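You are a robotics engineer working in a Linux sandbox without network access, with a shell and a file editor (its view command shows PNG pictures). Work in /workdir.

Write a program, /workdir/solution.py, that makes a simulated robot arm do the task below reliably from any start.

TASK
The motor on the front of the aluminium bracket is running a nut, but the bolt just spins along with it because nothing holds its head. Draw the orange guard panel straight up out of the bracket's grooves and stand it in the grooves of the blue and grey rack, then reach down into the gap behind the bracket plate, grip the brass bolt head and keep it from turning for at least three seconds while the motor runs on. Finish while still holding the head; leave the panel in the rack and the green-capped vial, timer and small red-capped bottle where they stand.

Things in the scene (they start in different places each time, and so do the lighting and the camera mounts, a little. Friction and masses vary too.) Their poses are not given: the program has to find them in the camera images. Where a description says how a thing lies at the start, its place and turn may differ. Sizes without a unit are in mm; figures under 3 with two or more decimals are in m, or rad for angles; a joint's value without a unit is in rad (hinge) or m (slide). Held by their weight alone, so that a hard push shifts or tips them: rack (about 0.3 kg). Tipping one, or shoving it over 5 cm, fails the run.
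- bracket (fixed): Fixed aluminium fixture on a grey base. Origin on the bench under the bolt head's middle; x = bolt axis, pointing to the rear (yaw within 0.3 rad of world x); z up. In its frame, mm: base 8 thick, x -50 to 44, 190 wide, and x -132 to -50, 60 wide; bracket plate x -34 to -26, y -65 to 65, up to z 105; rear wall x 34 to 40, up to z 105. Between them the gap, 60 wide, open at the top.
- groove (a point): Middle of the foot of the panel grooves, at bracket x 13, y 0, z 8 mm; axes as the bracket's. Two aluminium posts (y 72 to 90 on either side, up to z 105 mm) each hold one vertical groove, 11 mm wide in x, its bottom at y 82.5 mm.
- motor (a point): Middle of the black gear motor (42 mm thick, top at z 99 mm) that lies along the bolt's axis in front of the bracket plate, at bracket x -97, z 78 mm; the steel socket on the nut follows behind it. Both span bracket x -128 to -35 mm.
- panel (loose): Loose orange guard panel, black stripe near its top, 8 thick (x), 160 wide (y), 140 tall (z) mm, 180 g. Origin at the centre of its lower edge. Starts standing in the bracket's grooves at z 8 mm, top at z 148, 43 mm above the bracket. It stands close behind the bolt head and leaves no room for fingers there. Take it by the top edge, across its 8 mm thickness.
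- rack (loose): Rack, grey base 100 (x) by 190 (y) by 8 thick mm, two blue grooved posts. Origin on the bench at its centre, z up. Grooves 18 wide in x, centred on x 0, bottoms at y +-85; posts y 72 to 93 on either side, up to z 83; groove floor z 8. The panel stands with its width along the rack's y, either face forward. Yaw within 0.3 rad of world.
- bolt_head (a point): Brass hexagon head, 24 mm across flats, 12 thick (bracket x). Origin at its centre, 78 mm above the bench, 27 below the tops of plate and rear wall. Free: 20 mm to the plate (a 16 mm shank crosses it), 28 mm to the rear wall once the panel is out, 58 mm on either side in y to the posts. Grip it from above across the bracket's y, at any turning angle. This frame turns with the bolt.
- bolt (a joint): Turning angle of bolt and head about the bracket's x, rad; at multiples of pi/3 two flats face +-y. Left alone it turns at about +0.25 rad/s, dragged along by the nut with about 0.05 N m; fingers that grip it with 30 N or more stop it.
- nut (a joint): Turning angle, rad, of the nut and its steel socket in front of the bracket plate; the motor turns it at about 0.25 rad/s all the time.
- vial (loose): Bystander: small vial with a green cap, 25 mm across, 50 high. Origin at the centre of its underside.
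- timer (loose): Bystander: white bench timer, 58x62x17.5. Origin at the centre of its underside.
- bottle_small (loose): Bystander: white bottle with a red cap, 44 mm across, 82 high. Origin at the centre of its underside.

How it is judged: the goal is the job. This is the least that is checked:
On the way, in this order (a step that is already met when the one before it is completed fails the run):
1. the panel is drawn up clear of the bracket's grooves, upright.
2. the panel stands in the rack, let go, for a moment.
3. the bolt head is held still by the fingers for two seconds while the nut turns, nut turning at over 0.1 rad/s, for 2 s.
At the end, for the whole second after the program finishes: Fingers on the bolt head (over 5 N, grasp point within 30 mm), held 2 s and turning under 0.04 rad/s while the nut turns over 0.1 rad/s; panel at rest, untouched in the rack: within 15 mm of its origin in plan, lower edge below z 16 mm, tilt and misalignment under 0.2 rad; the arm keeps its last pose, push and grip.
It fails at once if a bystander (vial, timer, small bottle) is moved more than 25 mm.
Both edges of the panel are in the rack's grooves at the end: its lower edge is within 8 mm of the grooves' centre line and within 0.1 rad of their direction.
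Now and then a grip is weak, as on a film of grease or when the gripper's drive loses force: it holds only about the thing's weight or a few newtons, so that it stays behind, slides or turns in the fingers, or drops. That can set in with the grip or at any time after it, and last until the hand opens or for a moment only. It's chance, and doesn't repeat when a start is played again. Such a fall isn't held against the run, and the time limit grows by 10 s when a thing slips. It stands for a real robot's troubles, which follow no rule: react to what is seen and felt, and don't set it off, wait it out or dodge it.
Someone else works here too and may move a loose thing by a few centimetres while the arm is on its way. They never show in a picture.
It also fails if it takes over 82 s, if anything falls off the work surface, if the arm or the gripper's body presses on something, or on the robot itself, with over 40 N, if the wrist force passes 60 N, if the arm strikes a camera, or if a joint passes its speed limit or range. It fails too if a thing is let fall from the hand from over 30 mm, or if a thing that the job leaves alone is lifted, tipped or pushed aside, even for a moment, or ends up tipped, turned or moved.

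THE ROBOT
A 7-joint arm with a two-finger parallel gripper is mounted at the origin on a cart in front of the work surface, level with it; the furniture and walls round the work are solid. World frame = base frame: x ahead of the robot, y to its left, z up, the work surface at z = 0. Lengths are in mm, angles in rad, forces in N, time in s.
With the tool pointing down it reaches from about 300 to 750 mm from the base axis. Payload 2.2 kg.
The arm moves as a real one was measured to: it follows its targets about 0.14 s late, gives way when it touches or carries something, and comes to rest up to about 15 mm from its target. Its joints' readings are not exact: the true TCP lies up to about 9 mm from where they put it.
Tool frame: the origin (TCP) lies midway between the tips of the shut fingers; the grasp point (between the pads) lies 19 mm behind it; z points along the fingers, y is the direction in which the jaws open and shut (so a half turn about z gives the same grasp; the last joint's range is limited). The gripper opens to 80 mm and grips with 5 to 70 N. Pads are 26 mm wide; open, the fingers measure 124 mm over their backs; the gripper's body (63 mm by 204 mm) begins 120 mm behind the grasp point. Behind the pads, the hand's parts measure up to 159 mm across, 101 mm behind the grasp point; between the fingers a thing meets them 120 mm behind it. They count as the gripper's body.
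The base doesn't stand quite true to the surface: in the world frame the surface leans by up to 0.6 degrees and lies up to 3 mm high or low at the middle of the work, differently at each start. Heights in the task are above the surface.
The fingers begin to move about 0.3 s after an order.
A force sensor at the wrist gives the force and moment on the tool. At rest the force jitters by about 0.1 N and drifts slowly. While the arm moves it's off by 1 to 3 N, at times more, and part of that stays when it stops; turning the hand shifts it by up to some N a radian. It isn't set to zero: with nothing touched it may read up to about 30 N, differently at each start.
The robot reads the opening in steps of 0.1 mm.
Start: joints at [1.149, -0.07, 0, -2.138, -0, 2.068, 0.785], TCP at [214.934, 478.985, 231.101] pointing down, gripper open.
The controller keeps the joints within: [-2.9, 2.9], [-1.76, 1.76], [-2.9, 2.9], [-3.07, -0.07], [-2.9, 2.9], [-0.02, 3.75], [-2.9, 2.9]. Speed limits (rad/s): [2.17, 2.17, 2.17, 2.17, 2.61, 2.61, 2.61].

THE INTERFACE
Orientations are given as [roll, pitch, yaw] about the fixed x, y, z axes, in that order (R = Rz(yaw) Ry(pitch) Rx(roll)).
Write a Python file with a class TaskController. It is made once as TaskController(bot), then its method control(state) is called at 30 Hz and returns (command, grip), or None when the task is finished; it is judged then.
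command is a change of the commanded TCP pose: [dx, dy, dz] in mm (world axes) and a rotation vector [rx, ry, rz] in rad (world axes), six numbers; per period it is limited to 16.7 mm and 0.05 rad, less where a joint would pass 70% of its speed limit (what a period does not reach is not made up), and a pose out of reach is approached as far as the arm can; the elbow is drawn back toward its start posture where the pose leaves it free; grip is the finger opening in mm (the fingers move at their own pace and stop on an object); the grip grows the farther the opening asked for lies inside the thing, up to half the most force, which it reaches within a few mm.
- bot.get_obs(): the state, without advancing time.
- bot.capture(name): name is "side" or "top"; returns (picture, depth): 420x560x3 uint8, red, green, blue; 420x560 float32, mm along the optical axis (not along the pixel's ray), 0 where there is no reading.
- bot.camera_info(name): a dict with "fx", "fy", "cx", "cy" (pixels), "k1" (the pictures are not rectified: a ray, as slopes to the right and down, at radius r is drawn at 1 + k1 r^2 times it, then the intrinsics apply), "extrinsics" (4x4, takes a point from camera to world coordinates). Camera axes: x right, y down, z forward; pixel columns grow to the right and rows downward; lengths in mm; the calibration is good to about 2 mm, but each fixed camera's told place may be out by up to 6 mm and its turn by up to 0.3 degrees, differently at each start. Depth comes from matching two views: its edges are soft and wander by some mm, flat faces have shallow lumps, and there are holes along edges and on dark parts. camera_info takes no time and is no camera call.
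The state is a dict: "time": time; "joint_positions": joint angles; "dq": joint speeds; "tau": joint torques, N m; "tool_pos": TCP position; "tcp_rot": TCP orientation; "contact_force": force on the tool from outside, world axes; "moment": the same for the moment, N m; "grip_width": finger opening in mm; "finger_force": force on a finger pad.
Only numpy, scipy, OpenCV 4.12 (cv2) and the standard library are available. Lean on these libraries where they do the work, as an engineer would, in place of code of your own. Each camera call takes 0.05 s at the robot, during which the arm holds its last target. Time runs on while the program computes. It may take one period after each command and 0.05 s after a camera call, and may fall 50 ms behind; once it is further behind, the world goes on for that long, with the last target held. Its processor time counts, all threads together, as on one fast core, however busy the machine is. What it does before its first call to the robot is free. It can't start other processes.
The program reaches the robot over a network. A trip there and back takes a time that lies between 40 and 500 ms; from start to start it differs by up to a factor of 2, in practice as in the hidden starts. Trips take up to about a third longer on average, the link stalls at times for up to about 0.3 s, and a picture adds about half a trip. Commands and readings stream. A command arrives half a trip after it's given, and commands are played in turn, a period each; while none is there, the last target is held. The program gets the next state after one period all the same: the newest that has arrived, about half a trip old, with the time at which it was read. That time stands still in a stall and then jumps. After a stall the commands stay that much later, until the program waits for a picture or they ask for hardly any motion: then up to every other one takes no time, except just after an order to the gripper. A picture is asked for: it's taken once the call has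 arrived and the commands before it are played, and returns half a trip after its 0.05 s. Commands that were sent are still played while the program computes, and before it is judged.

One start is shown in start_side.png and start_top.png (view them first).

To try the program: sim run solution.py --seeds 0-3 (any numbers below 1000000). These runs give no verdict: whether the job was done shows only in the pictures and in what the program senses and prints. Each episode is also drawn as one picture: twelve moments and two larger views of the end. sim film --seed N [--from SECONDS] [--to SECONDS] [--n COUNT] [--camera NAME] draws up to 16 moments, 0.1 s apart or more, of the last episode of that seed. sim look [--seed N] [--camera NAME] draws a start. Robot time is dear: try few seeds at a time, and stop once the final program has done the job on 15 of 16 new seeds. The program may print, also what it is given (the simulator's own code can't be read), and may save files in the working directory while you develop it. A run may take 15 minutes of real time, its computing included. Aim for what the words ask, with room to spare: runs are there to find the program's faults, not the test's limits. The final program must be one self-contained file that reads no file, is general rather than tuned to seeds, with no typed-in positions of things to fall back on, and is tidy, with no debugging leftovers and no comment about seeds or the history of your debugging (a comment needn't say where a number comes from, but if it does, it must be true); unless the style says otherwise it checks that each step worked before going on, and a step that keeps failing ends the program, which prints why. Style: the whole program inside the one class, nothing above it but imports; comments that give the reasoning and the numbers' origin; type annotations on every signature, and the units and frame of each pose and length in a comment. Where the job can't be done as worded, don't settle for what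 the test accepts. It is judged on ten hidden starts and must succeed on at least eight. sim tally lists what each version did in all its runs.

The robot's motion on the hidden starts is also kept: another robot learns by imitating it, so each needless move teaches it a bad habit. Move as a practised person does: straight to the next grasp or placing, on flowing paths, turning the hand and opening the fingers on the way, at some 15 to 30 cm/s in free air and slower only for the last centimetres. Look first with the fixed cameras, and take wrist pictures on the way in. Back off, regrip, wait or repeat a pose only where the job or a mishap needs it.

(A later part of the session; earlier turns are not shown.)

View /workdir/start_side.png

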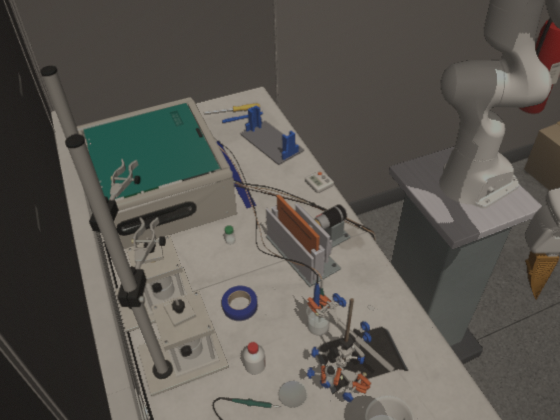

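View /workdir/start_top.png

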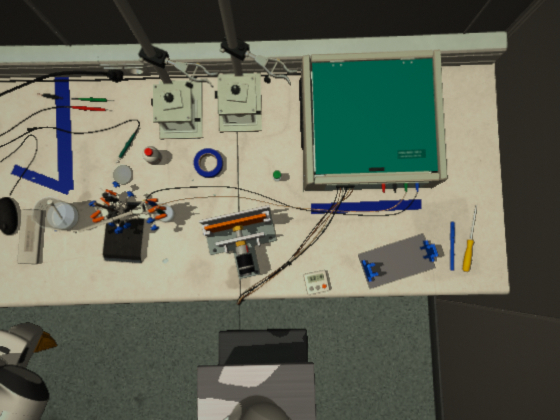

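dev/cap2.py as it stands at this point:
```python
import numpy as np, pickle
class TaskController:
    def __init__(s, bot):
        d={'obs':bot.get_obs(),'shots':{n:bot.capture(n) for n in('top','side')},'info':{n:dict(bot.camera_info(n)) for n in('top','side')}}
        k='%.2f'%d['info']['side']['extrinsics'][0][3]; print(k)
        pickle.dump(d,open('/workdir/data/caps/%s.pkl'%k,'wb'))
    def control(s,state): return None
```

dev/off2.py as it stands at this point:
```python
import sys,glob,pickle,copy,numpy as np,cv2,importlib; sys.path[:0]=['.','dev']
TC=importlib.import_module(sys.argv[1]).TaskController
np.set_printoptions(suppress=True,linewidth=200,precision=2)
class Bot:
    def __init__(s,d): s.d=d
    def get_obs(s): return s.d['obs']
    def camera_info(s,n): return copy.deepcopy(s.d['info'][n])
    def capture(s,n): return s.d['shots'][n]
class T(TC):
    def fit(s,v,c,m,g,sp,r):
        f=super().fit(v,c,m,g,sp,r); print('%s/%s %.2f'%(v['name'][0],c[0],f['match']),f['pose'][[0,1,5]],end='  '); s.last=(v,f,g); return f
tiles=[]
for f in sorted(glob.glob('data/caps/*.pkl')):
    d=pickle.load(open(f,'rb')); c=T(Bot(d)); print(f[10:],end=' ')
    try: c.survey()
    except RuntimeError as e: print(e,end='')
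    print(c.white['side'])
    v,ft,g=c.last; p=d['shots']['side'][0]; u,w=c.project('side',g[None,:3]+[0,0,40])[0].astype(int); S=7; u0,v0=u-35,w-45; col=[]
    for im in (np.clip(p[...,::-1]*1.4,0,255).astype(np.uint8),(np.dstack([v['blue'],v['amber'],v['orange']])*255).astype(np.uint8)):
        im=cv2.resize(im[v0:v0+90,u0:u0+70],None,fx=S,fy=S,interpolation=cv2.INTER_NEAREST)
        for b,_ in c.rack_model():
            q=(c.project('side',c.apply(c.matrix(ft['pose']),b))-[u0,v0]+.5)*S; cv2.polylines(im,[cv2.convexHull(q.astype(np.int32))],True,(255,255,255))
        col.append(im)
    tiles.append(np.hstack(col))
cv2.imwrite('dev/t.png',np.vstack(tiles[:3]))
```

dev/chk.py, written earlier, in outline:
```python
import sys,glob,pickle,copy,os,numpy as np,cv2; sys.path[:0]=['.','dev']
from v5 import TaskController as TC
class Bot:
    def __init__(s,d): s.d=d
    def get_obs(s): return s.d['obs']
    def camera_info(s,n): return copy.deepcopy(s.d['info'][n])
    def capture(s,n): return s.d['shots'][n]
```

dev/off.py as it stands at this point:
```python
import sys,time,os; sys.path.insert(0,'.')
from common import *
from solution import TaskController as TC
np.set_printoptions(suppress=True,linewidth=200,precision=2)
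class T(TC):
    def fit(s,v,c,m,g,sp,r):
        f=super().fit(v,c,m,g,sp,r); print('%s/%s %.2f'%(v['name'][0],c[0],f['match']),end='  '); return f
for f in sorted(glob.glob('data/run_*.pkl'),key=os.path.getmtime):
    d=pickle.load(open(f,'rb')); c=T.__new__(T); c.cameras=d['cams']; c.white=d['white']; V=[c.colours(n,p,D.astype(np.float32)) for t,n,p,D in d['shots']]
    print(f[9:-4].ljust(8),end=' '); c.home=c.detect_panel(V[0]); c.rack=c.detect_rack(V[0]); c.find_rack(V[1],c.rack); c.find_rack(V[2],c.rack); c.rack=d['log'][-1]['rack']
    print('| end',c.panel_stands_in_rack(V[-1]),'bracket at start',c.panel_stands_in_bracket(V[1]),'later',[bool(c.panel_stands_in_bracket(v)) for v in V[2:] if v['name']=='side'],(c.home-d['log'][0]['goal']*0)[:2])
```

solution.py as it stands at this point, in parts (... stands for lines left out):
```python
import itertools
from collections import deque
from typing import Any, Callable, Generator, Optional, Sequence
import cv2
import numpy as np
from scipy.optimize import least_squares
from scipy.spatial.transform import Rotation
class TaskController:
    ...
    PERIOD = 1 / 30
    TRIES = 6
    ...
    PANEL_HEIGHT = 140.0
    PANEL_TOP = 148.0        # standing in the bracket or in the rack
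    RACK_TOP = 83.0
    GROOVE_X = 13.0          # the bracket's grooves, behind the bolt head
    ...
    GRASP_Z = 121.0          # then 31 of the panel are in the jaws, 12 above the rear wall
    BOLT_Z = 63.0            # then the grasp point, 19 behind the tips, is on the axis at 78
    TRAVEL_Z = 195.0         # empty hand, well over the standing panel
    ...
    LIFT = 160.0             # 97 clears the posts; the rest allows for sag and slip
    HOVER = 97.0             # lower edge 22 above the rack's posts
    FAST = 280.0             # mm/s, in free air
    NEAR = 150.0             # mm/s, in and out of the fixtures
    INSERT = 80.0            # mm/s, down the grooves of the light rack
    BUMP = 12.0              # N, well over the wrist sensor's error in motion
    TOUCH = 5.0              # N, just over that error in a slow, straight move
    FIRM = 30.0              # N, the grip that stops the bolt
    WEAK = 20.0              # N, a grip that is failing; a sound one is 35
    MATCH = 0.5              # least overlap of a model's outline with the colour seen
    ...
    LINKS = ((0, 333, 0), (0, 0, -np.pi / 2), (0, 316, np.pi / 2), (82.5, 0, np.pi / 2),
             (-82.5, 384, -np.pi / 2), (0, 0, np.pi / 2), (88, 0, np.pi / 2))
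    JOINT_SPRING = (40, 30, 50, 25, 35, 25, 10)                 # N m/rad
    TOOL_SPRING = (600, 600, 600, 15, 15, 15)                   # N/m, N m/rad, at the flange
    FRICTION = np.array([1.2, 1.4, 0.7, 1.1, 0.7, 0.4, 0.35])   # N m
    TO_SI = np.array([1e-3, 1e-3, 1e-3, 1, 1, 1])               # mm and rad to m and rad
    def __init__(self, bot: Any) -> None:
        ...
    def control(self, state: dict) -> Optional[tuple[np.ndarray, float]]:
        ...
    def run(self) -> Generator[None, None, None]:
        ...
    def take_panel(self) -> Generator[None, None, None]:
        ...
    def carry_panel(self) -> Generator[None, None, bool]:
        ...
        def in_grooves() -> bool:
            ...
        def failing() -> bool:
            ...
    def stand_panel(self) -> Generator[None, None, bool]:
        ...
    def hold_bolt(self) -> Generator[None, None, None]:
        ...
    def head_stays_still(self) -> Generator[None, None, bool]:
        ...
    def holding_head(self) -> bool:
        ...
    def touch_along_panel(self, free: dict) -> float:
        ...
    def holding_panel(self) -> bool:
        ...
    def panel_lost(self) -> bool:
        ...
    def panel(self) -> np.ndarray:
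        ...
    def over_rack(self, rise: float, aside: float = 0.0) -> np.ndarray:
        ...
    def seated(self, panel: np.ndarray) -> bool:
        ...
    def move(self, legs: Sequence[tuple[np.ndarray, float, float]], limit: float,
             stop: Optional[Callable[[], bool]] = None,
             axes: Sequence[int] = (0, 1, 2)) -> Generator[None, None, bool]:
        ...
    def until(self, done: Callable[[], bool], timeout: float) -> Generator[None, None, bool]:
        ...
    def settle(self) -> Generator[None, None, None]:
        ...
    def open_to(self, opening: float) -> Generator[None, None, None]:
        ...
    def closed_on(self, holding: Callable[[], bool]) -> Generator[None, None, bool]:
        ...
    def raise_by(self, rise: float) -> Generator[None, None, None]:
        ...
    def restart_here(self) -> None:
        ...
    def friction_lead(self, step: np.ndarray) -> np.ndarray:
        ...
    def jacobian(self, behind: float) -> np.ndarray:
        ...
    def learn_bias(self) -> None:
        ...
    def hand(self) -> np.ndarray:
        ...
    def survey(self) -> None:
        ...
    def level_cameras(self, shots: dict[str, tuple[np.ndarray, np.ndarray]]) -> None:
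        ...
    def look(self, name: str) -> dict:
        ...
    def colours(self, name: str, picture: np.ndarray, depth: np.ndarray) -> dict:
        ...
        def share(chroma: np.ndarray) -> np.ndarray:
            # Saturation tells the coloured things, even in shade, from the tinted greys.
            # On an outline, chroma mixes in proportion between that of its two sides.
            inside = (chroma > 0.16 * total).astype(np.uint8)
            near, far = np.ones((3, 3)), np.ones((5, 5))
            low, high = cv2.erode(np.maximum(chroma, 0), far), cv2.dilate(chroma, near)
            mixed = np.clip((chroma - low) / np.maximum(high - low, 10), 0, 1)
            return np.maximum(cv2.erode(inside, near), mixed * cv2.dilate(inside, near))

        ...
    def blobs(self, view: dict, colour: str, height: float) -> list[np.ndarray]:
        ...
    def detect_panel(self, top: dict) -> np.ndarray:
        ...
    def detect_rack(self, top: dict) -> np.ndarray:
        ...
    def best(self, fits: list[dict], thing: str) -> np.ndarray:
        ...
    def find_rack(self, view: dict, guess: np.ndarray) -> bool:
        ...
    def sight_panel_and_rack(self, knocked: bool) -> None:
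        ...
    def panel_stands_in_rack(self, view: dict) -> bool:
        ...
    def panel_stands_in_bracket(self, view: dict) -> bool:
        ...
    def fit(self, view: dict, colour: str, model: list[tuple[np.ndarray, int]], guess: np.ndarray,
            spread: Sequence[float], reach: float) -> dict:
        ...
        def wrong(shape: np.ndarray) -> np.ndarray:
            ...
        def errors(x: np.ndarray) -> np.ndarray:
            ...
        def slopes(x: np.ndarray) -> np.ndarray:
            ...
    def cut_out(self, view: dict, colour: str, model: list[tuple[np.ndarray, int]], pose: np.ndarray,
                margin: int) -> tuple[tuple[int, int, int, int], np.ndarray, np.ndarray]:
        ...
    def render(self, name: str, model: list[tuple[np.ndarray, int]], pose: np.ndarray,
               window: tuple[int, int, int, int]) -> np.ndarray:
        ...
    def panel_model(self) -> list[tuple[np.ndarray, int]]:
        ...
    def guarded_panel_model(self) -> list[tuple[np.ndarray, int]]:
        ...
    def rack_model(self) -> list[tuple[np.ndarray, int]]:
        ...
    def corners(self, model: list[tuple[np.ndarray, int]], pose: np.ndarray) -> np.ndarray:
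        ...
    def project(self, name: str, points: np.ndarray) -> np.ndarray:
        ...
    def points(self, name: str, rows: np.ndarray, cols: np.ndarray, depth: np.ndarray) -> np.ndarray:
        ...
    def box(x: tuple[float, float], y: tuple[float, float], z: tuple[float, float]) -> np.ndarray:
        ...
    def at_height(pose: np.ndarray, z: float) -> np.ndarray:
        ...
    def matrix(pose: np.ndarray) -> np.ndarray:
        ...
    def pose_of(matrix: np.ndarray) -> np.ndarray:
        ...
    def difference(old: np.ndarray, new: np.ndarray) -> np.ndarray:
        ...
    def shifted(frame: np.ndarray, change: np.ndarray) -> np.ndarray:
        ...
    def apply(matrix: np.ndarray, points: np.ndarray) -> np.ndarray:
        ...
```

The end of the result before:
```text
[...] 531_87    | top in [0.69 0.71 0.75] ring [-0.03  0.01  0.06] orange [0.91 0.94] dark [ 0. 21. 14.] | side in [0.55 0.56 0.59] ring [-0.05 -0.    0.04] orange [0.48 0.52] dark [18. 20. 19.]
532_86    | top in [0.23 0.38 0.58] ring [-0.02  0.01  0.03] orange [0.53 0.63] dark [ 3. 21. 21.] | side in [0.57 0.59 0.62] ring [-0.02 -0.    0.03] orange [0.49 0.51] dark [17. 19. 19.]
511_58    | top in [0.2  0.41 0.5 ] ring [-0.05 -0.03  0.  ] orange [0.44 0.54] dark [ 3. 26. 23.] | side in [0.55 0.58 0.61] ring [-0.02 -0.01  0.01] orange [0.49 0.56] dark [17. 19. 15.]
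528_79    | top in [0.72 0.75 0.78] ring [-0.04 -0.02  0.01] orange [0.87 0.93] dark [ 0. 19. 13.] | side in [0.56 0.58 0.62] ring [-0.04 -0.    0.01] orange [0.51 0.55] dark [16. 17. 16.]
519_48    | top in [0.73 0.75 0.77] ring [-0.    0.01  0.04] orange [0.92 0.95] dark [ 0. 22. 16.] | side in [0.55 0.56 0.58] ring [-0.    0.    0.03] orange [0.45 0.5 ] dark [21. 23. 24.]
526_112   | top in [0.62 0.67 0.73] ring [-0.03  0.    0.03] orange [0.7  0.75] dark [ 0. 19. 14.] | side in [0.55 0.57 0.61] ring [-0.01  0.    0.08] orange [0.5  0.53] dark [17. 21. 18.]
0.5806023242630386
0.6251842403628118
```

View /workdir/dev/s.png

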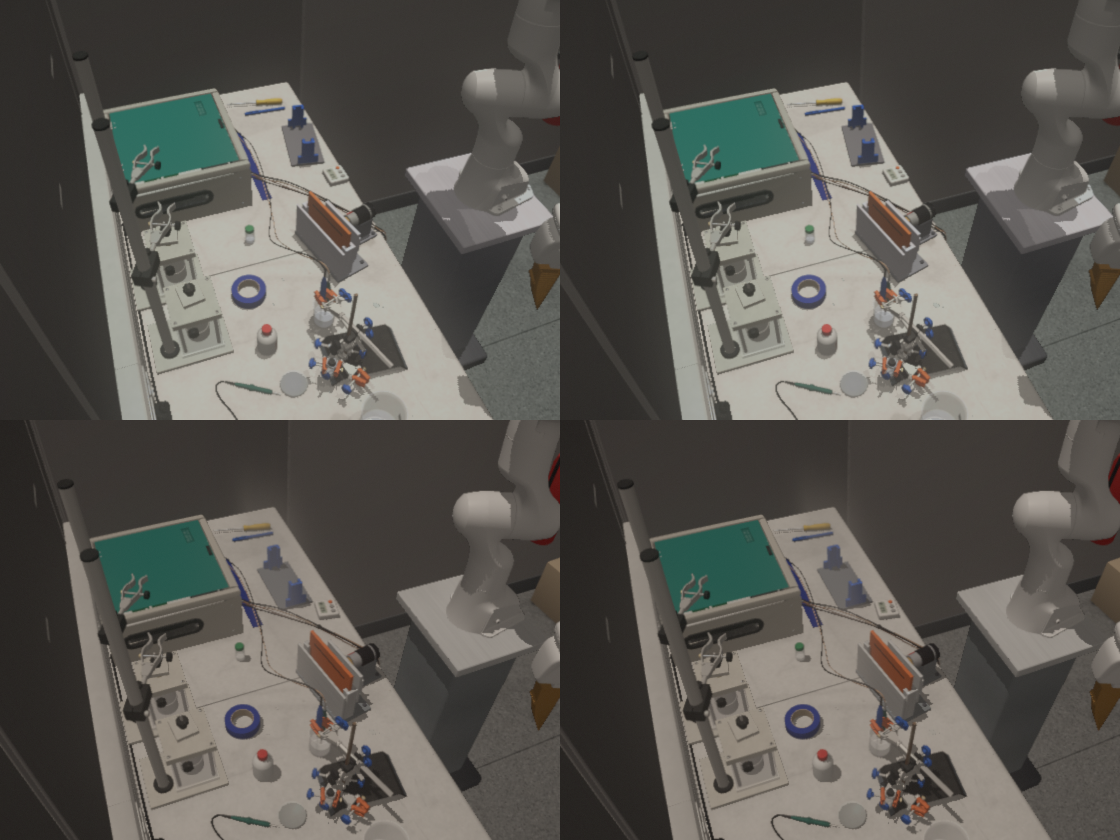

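```bash
cd /workdir; mkdir -p data/looks; time (for s in $(seq 300 359); do for c in side top; do f=$(sim look --seed $s --camera $c | sed 's/picture: //'); cp $f data/looks/${c}_$s.png; done; done); python3 - <<'E'
import cv2,numpy as np,glob
for c,(u0,u1,v0,v1) in dict(side=(230,380,90,280),top=(150,460,200,320)).items():
    T=[]
    for f in sorted(glob.glob('/workdir/data/looks/%s_*.png'%c)):
        im=cv2.imread(f)[v0:v1,u0:u1].copy(); cv2.putText(im,f[-7:-4],(2,12),0,.45,(0,255,0)); T.append(im)
    n=12 if c=='side' else 6
    cv2.imwrite('/workdir/dev/%s_all.png'%c,np.vstack([np.hstack(T[i:i+n]) for i in range(0,60,n)]))
E
```

View /workdir/dev/side_all.png

View /workdir/dev/top_all.png

```text

real	3m35.331s
user	0m3.998s
sys	0m1.350s
```

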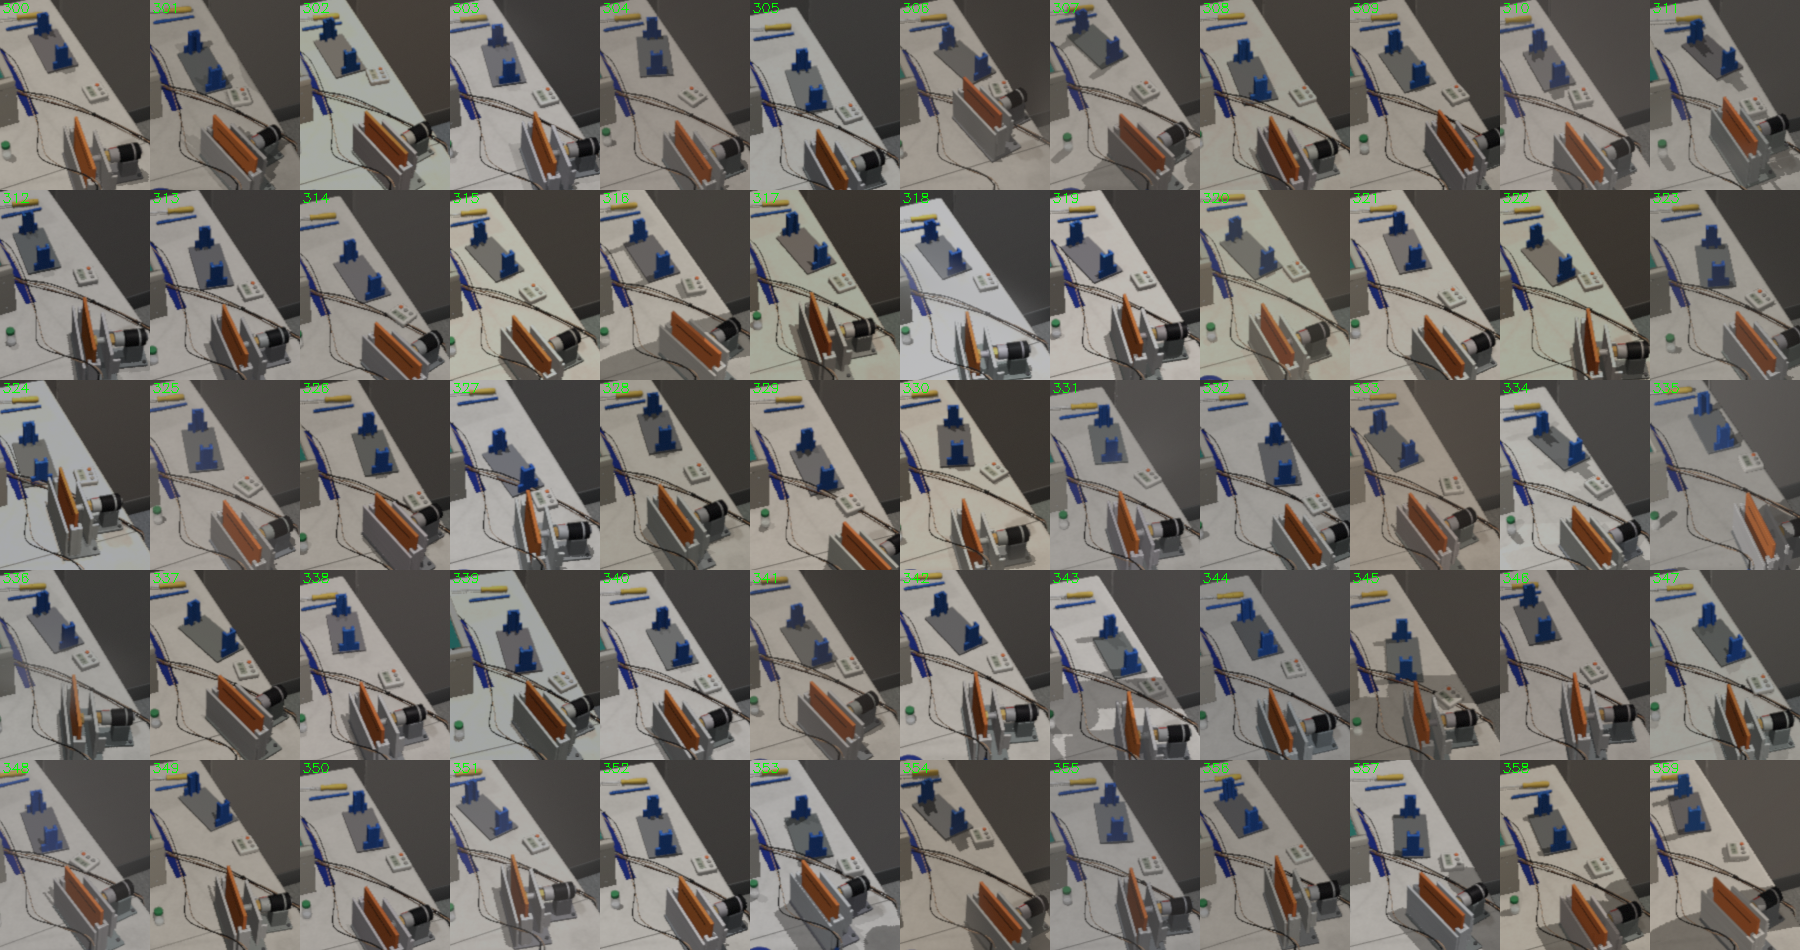

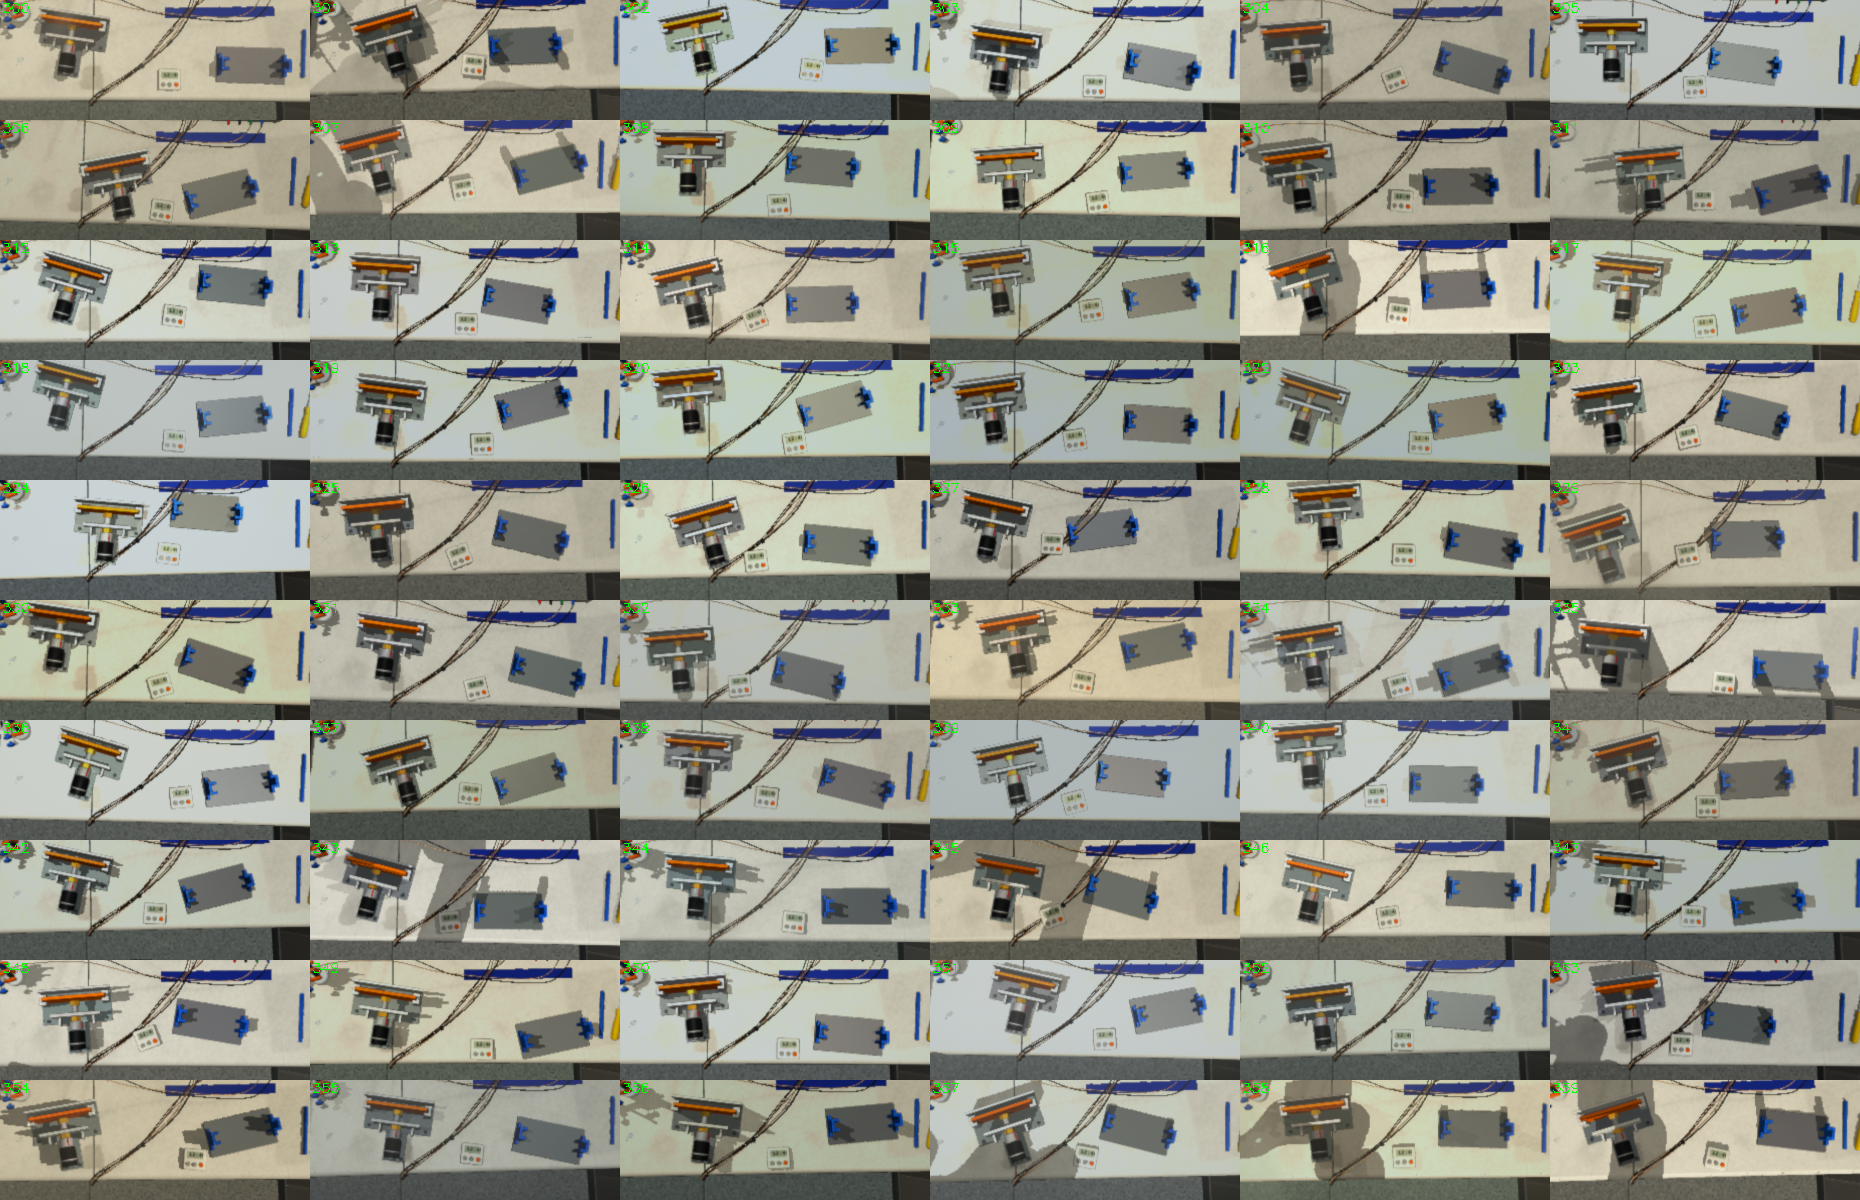

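```bash
cd /workdir; sim run dev/cap2.py --seeds 306,310,320,324,325,333,335,341,348,351 | grep -v 'peaks\|printed' | paste - - ; python3 - <<'E'
s=open('solution.py').read()
old=s[s.index("            # Saturation tells the coloured things"):s.index("            near, far = np.ones")]
new='''            # Saturation tells the coloured things, even in shade, from the tinted greys.
            # A veil of glare can wash the posts out from 0.55 to 0.1, but it washes out
            # the greys as well, so the bar follows the strongest colour nearby.
            saturation = chroma / total
            strongest = cv2.dilate(cv2.blur(saturation, (2, 2)), np.ones((21, 21)))
            inside = ((saturation > np.clip(0.33 * strongest, 0.05, 0.16)) & (strongest > 0.11)).astype(np.uint8)
            # On an outline, chroma mixes in proportion between that of its two sides.
'''
open('solution.py','w').write(s.replace(old,new))
E
python3 dev/off2.py v5 | sed 's/t.b 0\.[0-3][^]]*]//g'; echo; python3 dev/off2.py solution| sed 's/t.b 0\.[0-3][^]]*]//g'; python3 dev/chk.py | head -12
```

```text
seed 306: ran (1.72 s)	    865.67
seed 310: ran (1.77 s)	    877.33
seed 320: ran (1.72 s)	    859.78
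seed 324: ran (1.84 s)	    849.71
seed 325: ran (1.74 s)	    875.79
seed 333: ran (1.82 s)	    868.03
seed 335: ran (1.84 s)	    884.67
seed 341: ran (1.68 s)	    877.29
seed 348: ran (1.76 s)	    885.04
seed 351: ran (1.69 s)	    883.98
10 run	
849.71.pkl t/o 0.84 [511.13 -18.29  -0.12]  t/b 0.80 [ 504.86 -288.95   -0.12]  s/b 0.82 [ 493.17 -295.87   -0.11]  [1. 1. 1.]
859.78.pkl t/o 0.87 [535.08  88.79   0.09]    t/b 0.79 [ 460.54 -311.98    0.27]  s/b 0.90 [ 466.74 -309.55    0.27]  [0.96 0.97 1.07]
864.03.pkl t/o 0.86 [489.99  57.14   0.24]    t/b 0.79 [ 399.39 -355.22   -0.18]  s/b 0.49 [ 402.61 -356.88   -0.16]  the side camera does not see the rack[0.97 0.99 1.04]
865.67.pkl t/o 0.86 [482.88 -51.78   0.22]  t/b 0.79 [ 416.32 -345.4     0.27]  s/b 0.88 [ 416.15 -348.28    0.27]  [0.95 0.99 1.06]
868.03.pkl t/o 0.90 [528.7   57.35   0.18]  t/b 0.81 [ 474.39 -345.17    0.21]  s/b 0.89 [ 475.65 -339.04    0.21]  [0.94 0.99 1.08]
875.79.pkl t/o 0.89 [509.08  94.27   0.08]    t/b 0.81 [ 432.45 -323.51   -0.25]  s/b 0.90 [ 434.19 -315.33   -0.24]  [0.97 1.   1.04]
877.29.pkl t/o 0.89 [527.07  80.11   0.25]    t/b 0.77 [ 444.13 -266.61    0.05]  s/b 0.91 [ 438.33 -268.29    0.06]  [0.95 0.99 1.06]
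877.33.pkl t/o 0.88 [517.17 107.82   0.11]    t/b 0.81 [ 431.36 -326.47   -0.01]  s/b 0.90 [ 421.48 -322.3    -0.01]  [0.96 1.   1.05]
883.98.pkl t/o 0.86 [530.03  21.86  -0.21]  t/b 0.80 [ 460.97 -371.46    0.21]  s/b 0.88 [ 461.56 -372.19    0.2 ]  [0.97 1.   1.03]
884.67.pkl t/o 0.87 [495.21 102.39  -0.08]    t/b 0.82 [ 408.59 -376.95   -0.04]  s/b 0.89 [ 408.2  -372.4    -0.03]  [0.97 0.99 1.04]
885.04.pkl t/o 0.87 [504.26  72.48   0.08]    t/b 0.84 [ 446.04 -293.49   -0.17]  s/b 0.89 [ 447.49 -292.43   -0.16]  [0.98 1.   1.02]
889.34.pkl t/o 0.87 [496.26 109.56   0.18]    t/b 0.83 [ 453.36 -291.21    0.01]  s/b 0.17 [ 455.72 -301.41    0.01]  the side camera does not see the rack[0.94 1.   1.07]

849.71.pkl t/o 0.84 [511.13 -18.29  -0.12]  t/b 0.83 [ 504.99 -289.07   -0.12]  s/b 0.86 [ 493.7  -294.28   -0.11]  [1. 1. 1.]
859.78.pkl t/o 0.25 [ 872.72 -486.46   -1.57]  t/o 0.87 [535.08  88.79   0.09]    t/b 0.79 [ 460.54 -311.98    0.27]  s/b 0.90 [ 466.88 -309.4     0.27]  [0.96 0.97 1.07]
864.03.pkl t/o 0.86 [489.99  57.14   0.24]    t/b 0.79 [ 399.39 -355.22   -0.18]  s/b 0.90 [ 405.97 -351.37   -0.17]  [0.97 0.99 1.04]
865.67.pkl t/o 0.86 [482.88 -51.78   0.22]  t/b 0.49 [ 701.09 -147.28   -0.08]    t/b 0.40 [650.42 431.36  -0.02]  t/b 0.43 [ 580.22 -348.52   -0.07]  t/b 0.79 [ 416.32 -345.4     0.27]  s/b 0.88 [ 416.2  -348.27    0.27]  [0.95 0.99 1.06]
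868.03.pkl t/o 0.90 [528.7   57.35   0.18]    t/b 0.40 [647.04 422.33  -0.01]    t/b 0.81 [ 474.39 -345.17    0.21]  s/b 0.89 [ 475.66 -339.01    0.21]  [0.94 0.99 1.08]
875.79.pkl t/o 0.89 [509.08  94.27   0.08]    t/b 0.81 [ 432.45 -323.51   -0.25]  s/b 0.90 [ 434.21 -315.24   -0.24]  [0.97 1.   1.04]
877.29.pkl t/o 0.89 [527.07  80.11   0.25]      t/b 0.77 [ 444.13 -266.61    0.05]  s/b 0.90 [ 438.39 -268.17    0.06]  [0.95 0.99 1.06]
877.33.pkl t/o 0.88 [517.17 107.82   0.11]    t/b 0.81 [ 431.36 -326.47   -0.01]  s/b 0.90 [ 421.67 -322.47   -0.01]  [0.96 1.   1.05]
883.98.pkl t/o 0.86 [530.03  21.86  -0.21]  t/b 0.80 [ 460.97 -371.46    0.21]  s/b 0.88 [ 461.73 -372.15    0.2 ]  [0.97 1.   1.03]
884.67.pkl t/o 0.87 [495.21 102.39  -0.08]    t/b 0.82 [ 408.59 -376.95   -0.04]  s/b 0.89 [ 408.16 -372.4    -0.03]  [0.97 0.99 1.04]
885.04.pkl t/o 0.87 [504.26  72.48   0.08]    t/b 0.84 [ 446.04 -293.49   -0.17]  s/b 0.89 [ 447.47 -292.45   -0.16]  [0.98 1.   1.02]
889.34.pkl t/o 0.87 [496.26 109.56   0.18]    t/b 0.83 [ 453.37 -291.21    0.01]  s/b 0.87 [ 459.69 -291.43    0.02]  [0.94 1.   1.07]
849.71    | top in [0.63 0.66 0.72] ring [-0.07 -0.05  0.  ] orange [0.82 0.88] dark [ 0. 21. 15.] | side in [0.14 0.53 0.57] ring [-0.03 -0.01  0.04] orange [0.54 0.57] dark [19. 19. 16.]
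859.78    | top in [0.6  0.63 0.73] ring [-0.05 -0.03  0.03] orange [0.89 0.92] dark [ 0. 20. 14.] | side in [0.22 0.23 0.31] ring [-0.02  0.    0.01] orange [0.2  0.33] dark [30. 29. 29.]
864.03    | top in [0.19 0.39 0.53] ring [-0.02 -0.01  0.03] orange [0.43 0.51] dark [ 5. 24. 23.] | side in [0.15 0.17 0.29] ring [-0.02 -0.    0.01] orange [0.18 0.22] dark [44. 43. 41.]
865.67    | top in [0.33 0.5  0.6 ] ring [-0.    0.01  0.03] orange [0.54 0.63] dark [ 3. 23. 23.] | side in [0.27 0.28 0.34] ring [-0.33 -0.    0.01] orange [0.33 0.34] dark [34. 33. 33.]
868.03    | top in [0.33 0.46 0.53] ring [-0.    0.01  0.06] orange [0.5 0.6] dark [14. 27. 24.] | side in [0.35 0.37 0.41] ring [-0.01  0.    0.04] orange [0.34 0.36] dark [35. 35. 34.]
875.79    | top in [0.45 0.61 0.66] ring [0.   0.01 0.05] orange [0.68 0.79] dark [ 4. 22. 20.] | side in [0.28 0.29 0.34] ring [-0.01 -0.    0.02] orange [0.32 0.36] dark [38. 36. 32.]
877.29    | top in [0.3  0.48 0.54] ring [-0.01  0.02  0.03] orange [0.43 0.55] dark [ 8. 21. 21.] | side in [0.25 0.26 0.3 ] ring [-0.02  0.    0.02] orange [0.32 0.34] dark [33. 32. 28.]
877.33    | top in [0.73 0.79 0.81] ring [-0.    0.01  0.03] orange [0.91 0.94] dark [ 0. 17. 11.] | side in [0.13 0.26 0.29] ring [-0.01  0.    0.04] orange [0.29 0.31] dark [40. 38. 33.]
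883.98    | top in [0.25 0.41 0.53] ring [-0.03 -0.01  0.01] orange [0.44 0.54] dark [ 0. 26. 24.] | side in [0.27 0.3  0.35] ring [-0.29  0.    0.03] orange [0.23 0.32] dark [38. 36. 35.]
884.67    | top in [0.35 0.52 0.77] ring [-0.    0.03  0.06] orange [0.73 0.9 ] dark [ 3. 23. 19.] | side in [0.41 0.43 0.46] ring [-0.    0.    0.04] orange [0.43 0.44] dark [36. 36. 37.]
885.04    | top in [0.78 0.79 0.81] ring [-0.01  0.02  0.06] orange [0.92 0.95] dark [ 0. 21. 16.] | side in [0.31 0.33 0.36] ring [-0.02  0.    0.03] orange [0.29 0.32] dark [41. 39. 34.]
889.34    | top in [0.67 0.7  0.76] ring [-0.    0.03  0.07] orange [0.89 0.93] dark [ 0. 19. 14.] | side in [0.1  0.11 0.15] ring [-0.    0.    0.03] orange [0.29 0.36] dark [35. 34. 28.]
```

```bash
cd /workdir; sed -i 's/(strongest > 0.11)/(strongest > 0.14)/' solution.py; cat > dev/haze.py <<'E'
import sys,glob,pickle,os,time,numpy as np,cv2; sys.path[:0]=['.','dev']
import v5,solution
from chk import scenes
np.set_printoptions(suppress=True,linewidth=220,precision=1)
rng=np.random.default_rng(0)
def mk(M,cams,white):
    c=M.TaskController.__new__(M.TaskController); c.cameras=cams; c.white=white; return c
tiles=[]
for k,cams,white,shots in scenes():
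    if k in('889.34','864.03','865.67','849.71'):
        c=mk(solution,cams,white); row=[]
        for s in shots[:2]:
            v=c.colours(*s[1:]); row.append((np.dstack([v['blue'],v['amber'],v['orange']])*255).astype(np.uint8))
        tiles.append(np.hstack(row))
cv2.imwrite('dev/t.png',np.vstack([np.hstack(tiles[:2]),np.hstack(tiles[2:])]))
for f in sorted(glob.glob('data/run_*.pkl'),key=os.path.getmtime):
    d=pickle.load(open(f,'rb')); sh=[s for s in d['shots'] if s[1]=='side' and s[0]>5]
    if not sh: continue
    t,n,p,D=sh[0]; l=[l for l in d['log'] if l['time']>=t][0]; out=f[9:-4].ljust(8); ref=None
    for M,veil in((v5,0),(solution,0),(solution,50),(solution,90)):
        c=mk(M,d['cams'],d['white']); q=np.clip(p*(1-veil/250)+veil/d['white'][n]+rng.normal(0,.6,p.shape)*(veil>0),0,255).round().astype(np.uint8)
        v=c.colours(n,q,D.astype(np.float32))
        r=c.fit(v,'blue',c.rack_model(),l['rack'],[50,50,0,0,0,.1],70); o=c.fit(v,'orange',c.panel_model(),l['panel'],[6,3,.5,.006,.008,.008],20)
        rel=(o['pose']-r['pose'])[:2]
        if ref is None: ref=rel
        out+=' | %.2f %.2f %s'%(r['match'],o['match'],str(rel-ref).ljust(12))
    print(out)
t=time.process_time(); [c.colours(n,q,D) for _ in range(10)]; print((time.process_time()-t)/10)
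E
python3 dev/haze.py; python3 dev/off2.py solution | cut -c1-250; cp dev/t.png dev/t2.png; python3 dev/haze.py >/dev/null; PYTHONPATH=dev python3 dev/off.py
```

View /workdir/dev/t.png

```text
511_114  | 0.90 0.93 [0. 0.]      | 0.90 0.93 [-0. -0.]    | 0.89 0.93 [-0. -0.]    | 0.89 0.89 [0.8 2.2]   
524_56   | 0.86 0.90 [0. 0.]      | 0.86 0.90 [0. 0.]      | 0.87 0.89 [-0. -0.]    | 0.86 0.89 [-0.1 -0.1] 
502_110  | 0.87 0.92 [0. 0.]      | 0.87 0.92 [0. 0.]      | 0.86 0.91 [-0.1 -0.1]  | 0.86 0.86 [0.2 1.7]   
530_38   | 0.89 0.95 [0. 0.]      | 0.89 0.95 [0. 0.]      | 0.89 0.95 [ 0.  -0.1]  | 0.89 0.96 [ 0.  -0.1] 
529_37   | 0.89 0.95 [0. 0.]      | 0.89 0.95 [0. 0.]      | 0.89 0.95 [-0.  -0.1]  | 0.89 0.95 [ 0.  -0.1] 
520_19   | 0.88 0.94 [0. 0.]      | 0.88 0.94 [-0. -0.]    | 0.87 0.93 [ 0.1 -0.1]  | 0.01 0.91 [ 24.2 119.4]
540_99   | 0.89 0.90 [0. 0.]      | 0.89 0.90 [0. 0.]      | 0.89 0.90 [-0.1  0.1]  | 0.87 0.86 [0.3 1.4]   
537_40   | 0.89 0.94 [0. 0.]      | 0.89 0.94 [ 0.  -0.1]  | 0.89 0.94 [-0. -0.]    | 0.69 0.37 [-12.2  -8. ]
522_89   | 0.86 0.94 [0. 0.]      | 0.87 0.94 [-0.1 -0.3]  | 0.86 0.94 [-0.   0.1]  | 0.86 0.94 [0. 0.]     
514_-13  | 0.87 0.96 [0. 0.]      | 0.88 0.96 [-0.  0.]    | 0.87 0.96 [-0.  0.]    | 0.87 0.89 [0.8 4.4]   
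538_99   | 0.90 0.95 [0. 0.]      | 0.88 0.95 [-0.  0.]    | 0.35 0.94 [-1.4 -0.7]  | 0.17 0.15 [22.7 19.2] 
510_86   | 0.89 0.95 [0. 0.]      | 0.89 0.95 [0. 0.]      | 0.88 0.95 [0. 0.]      | 0.88 0.95 [0.1 0.2]   
531_87   | 0.87 0.88 [0. 0.]      | 0.87 0.88 [-0.1 -0.2]  | 0.86 0.87 [0.1 0. ]    | 0.86 0.87 [0.1 0.6]   
532_86   | 0.89 0.95 [0. 0.]      | 0.89 0.95 [0. 0.]      | 0.89 0.95 [ 0.  -0.2]  | 0.89 0.94 [0.3 0.8]   
511_58   | 0.90 0.92 [0. 0.]      | 0.90 0.92 [0. 0.]      | 0.90 0.92 [-0. -0.]    | 0.90 0.89 [0.3 1.7]   
528_79   | 0.86 0.92 [0. 0.]      | 0.87 0.92 [-0.2 -0.6]  | 0.84 0.92 [0.4 0.5]    | 0.84 0.89 [0.7 2. ]   
519_48   | 0.90 0.93 [0. 0.]      | 0.90 0.93 [0. 0.]      | 0.89 0.94 [-0. -0.]    | 0.89 0.93 [0.1 0.4]   
526_112  | 0.89 0.95 [0. 0.]      | 0.89 0.95 [0. 0.]      | 0.89 0.95 [-0.  -0.1]  | 0.88 0.90 [0.3 2.8]   
0.00691379190000001
849.71.pkl t/o 0.35 [ 687.99 -188.06   -0.91]  t/o 0.84 [511.13 -18.29  -0.12]  t/b 0.82 [ 504.9  -289.05   -0.12]  s/b 0.86 [ 493.65 -294.24   -0.11]  [1. 1. 1.]
859.78.pkl t/o 0.87 [535.08  88.79   0.09]  t/b 0.20 [562.7  338.53  -0.37]  t/b 0.79 [ 460.54 -311.98    0.27]  s/b 0.90 [ 466.88 -309.4     0.27]  [0.96 0.97 1.07]
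864.03.pkl t/o 0.86 [489.99  57.14   0.24]  t/b 0.22 [581.14 348.49  -0.37]  t/b 0.79 [ 399.39 -355.22   -0.18]  s/b 0.90 [ 405.97 -351.37   -0.17]  [0.97 0.99 1.04]
865.67.pkl t/o 0.86 [482.88 -51.78   0.22]  t/b 0.79 [ 416.32 -345.4     0.27]  s/b 0.88 [ 416.2  -348.27    0.27]  [0.95 0.99 1.06]
868.03.pkl t/o 0.90 [528.7   57.35   0.18]  t/b 0.28 [660.64 428.15   0.27]  t/b 0.40 [647.04 422.33  -0.01]  t/b 0.35 [599.34 426.98  -0.54]  t/b 0.81 [ 474.39 -345.17    0.21]  s/b 0.89 [ 475.66 -339.01    0.21]  [0.94 0.99 1.08]
875.79.pkl t/o 0.89 [509.08  94.27   0.08]  t/b 0.20 [564.46 336.06  -0.36]  t/b 0.81 [ 432.45 -323.51   -0.25]  s/b 0.90 [ 434.21 -315.24   -0.24]  [0.97 1.   1.04]
877.29.pkl t/o 0.89 [527.07  80.11   0.25]  t/b 0.21 [572.94 345.73  -0.37]  t/b 0.77 [ 444.13 -266.61    0.05]  s/b 0.90 [ 438.39 -268.17    0.06]  [0.95 0.99 1.06]
877.33.pkl t/o 0.88 [517.17 107.82   0.11]  t/b 0.22 [570.07 339.06  -0.36]  t/b 0.81 [ 431.36 -326.47   -0.01]  s/b 0.90 [ 421.67 -322.47   -0.01]  [0.96 1.   1.05]
883.98.pkl t/o 0.86 [530.03  21.86  -0.21]  t/b 0.80 [ 460.97 -371.46    0.21]  s/b 0.88 [ 461.73 -372.15    0.2 ]  [0.97 1.   1.03]
884.67.pkl t/o 0.87 [495.21 102.39  -0.08]  t/b 0.22 [573.65 332.44  -0.37]  t/b 0.82 [ 408.59 -376.95   -0.04]  s/b 0.89 [ 408.16 -372.4    -0.03]  [0.97 0.99 1.04]
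885.04.pkl t/o 0.87 [504.26  72.48   0.08]  t/b 0.22 [562.88 343.7   -0.38]  t/b 0.84 [ 446.04 -293.49   -0.17]  s/b 0.89 [ 447.47 -292.45   -0.16]  [0.98 1.   1.02]
889.34.pkl t/o 0.87 [496.26 109.56   0.18]  t/b 0.21 [570.56 345.81  -0.38]  t/b 0.83 [ 453.37 -291.21    0.01]  s/b 0.87 [ 459.79 -291.68    0.02]  [0.94 1.   1.07]
Traceback (most recent call last):
  File "/workdir/dev/off.py", line 2, in <module>
    from common import *
  File "/workdir/dev/common.py", line 1, in <module>
    import numpy as np, pickle, glob, cv2
ModuleNotFoundError: No module named 'cv2'
```

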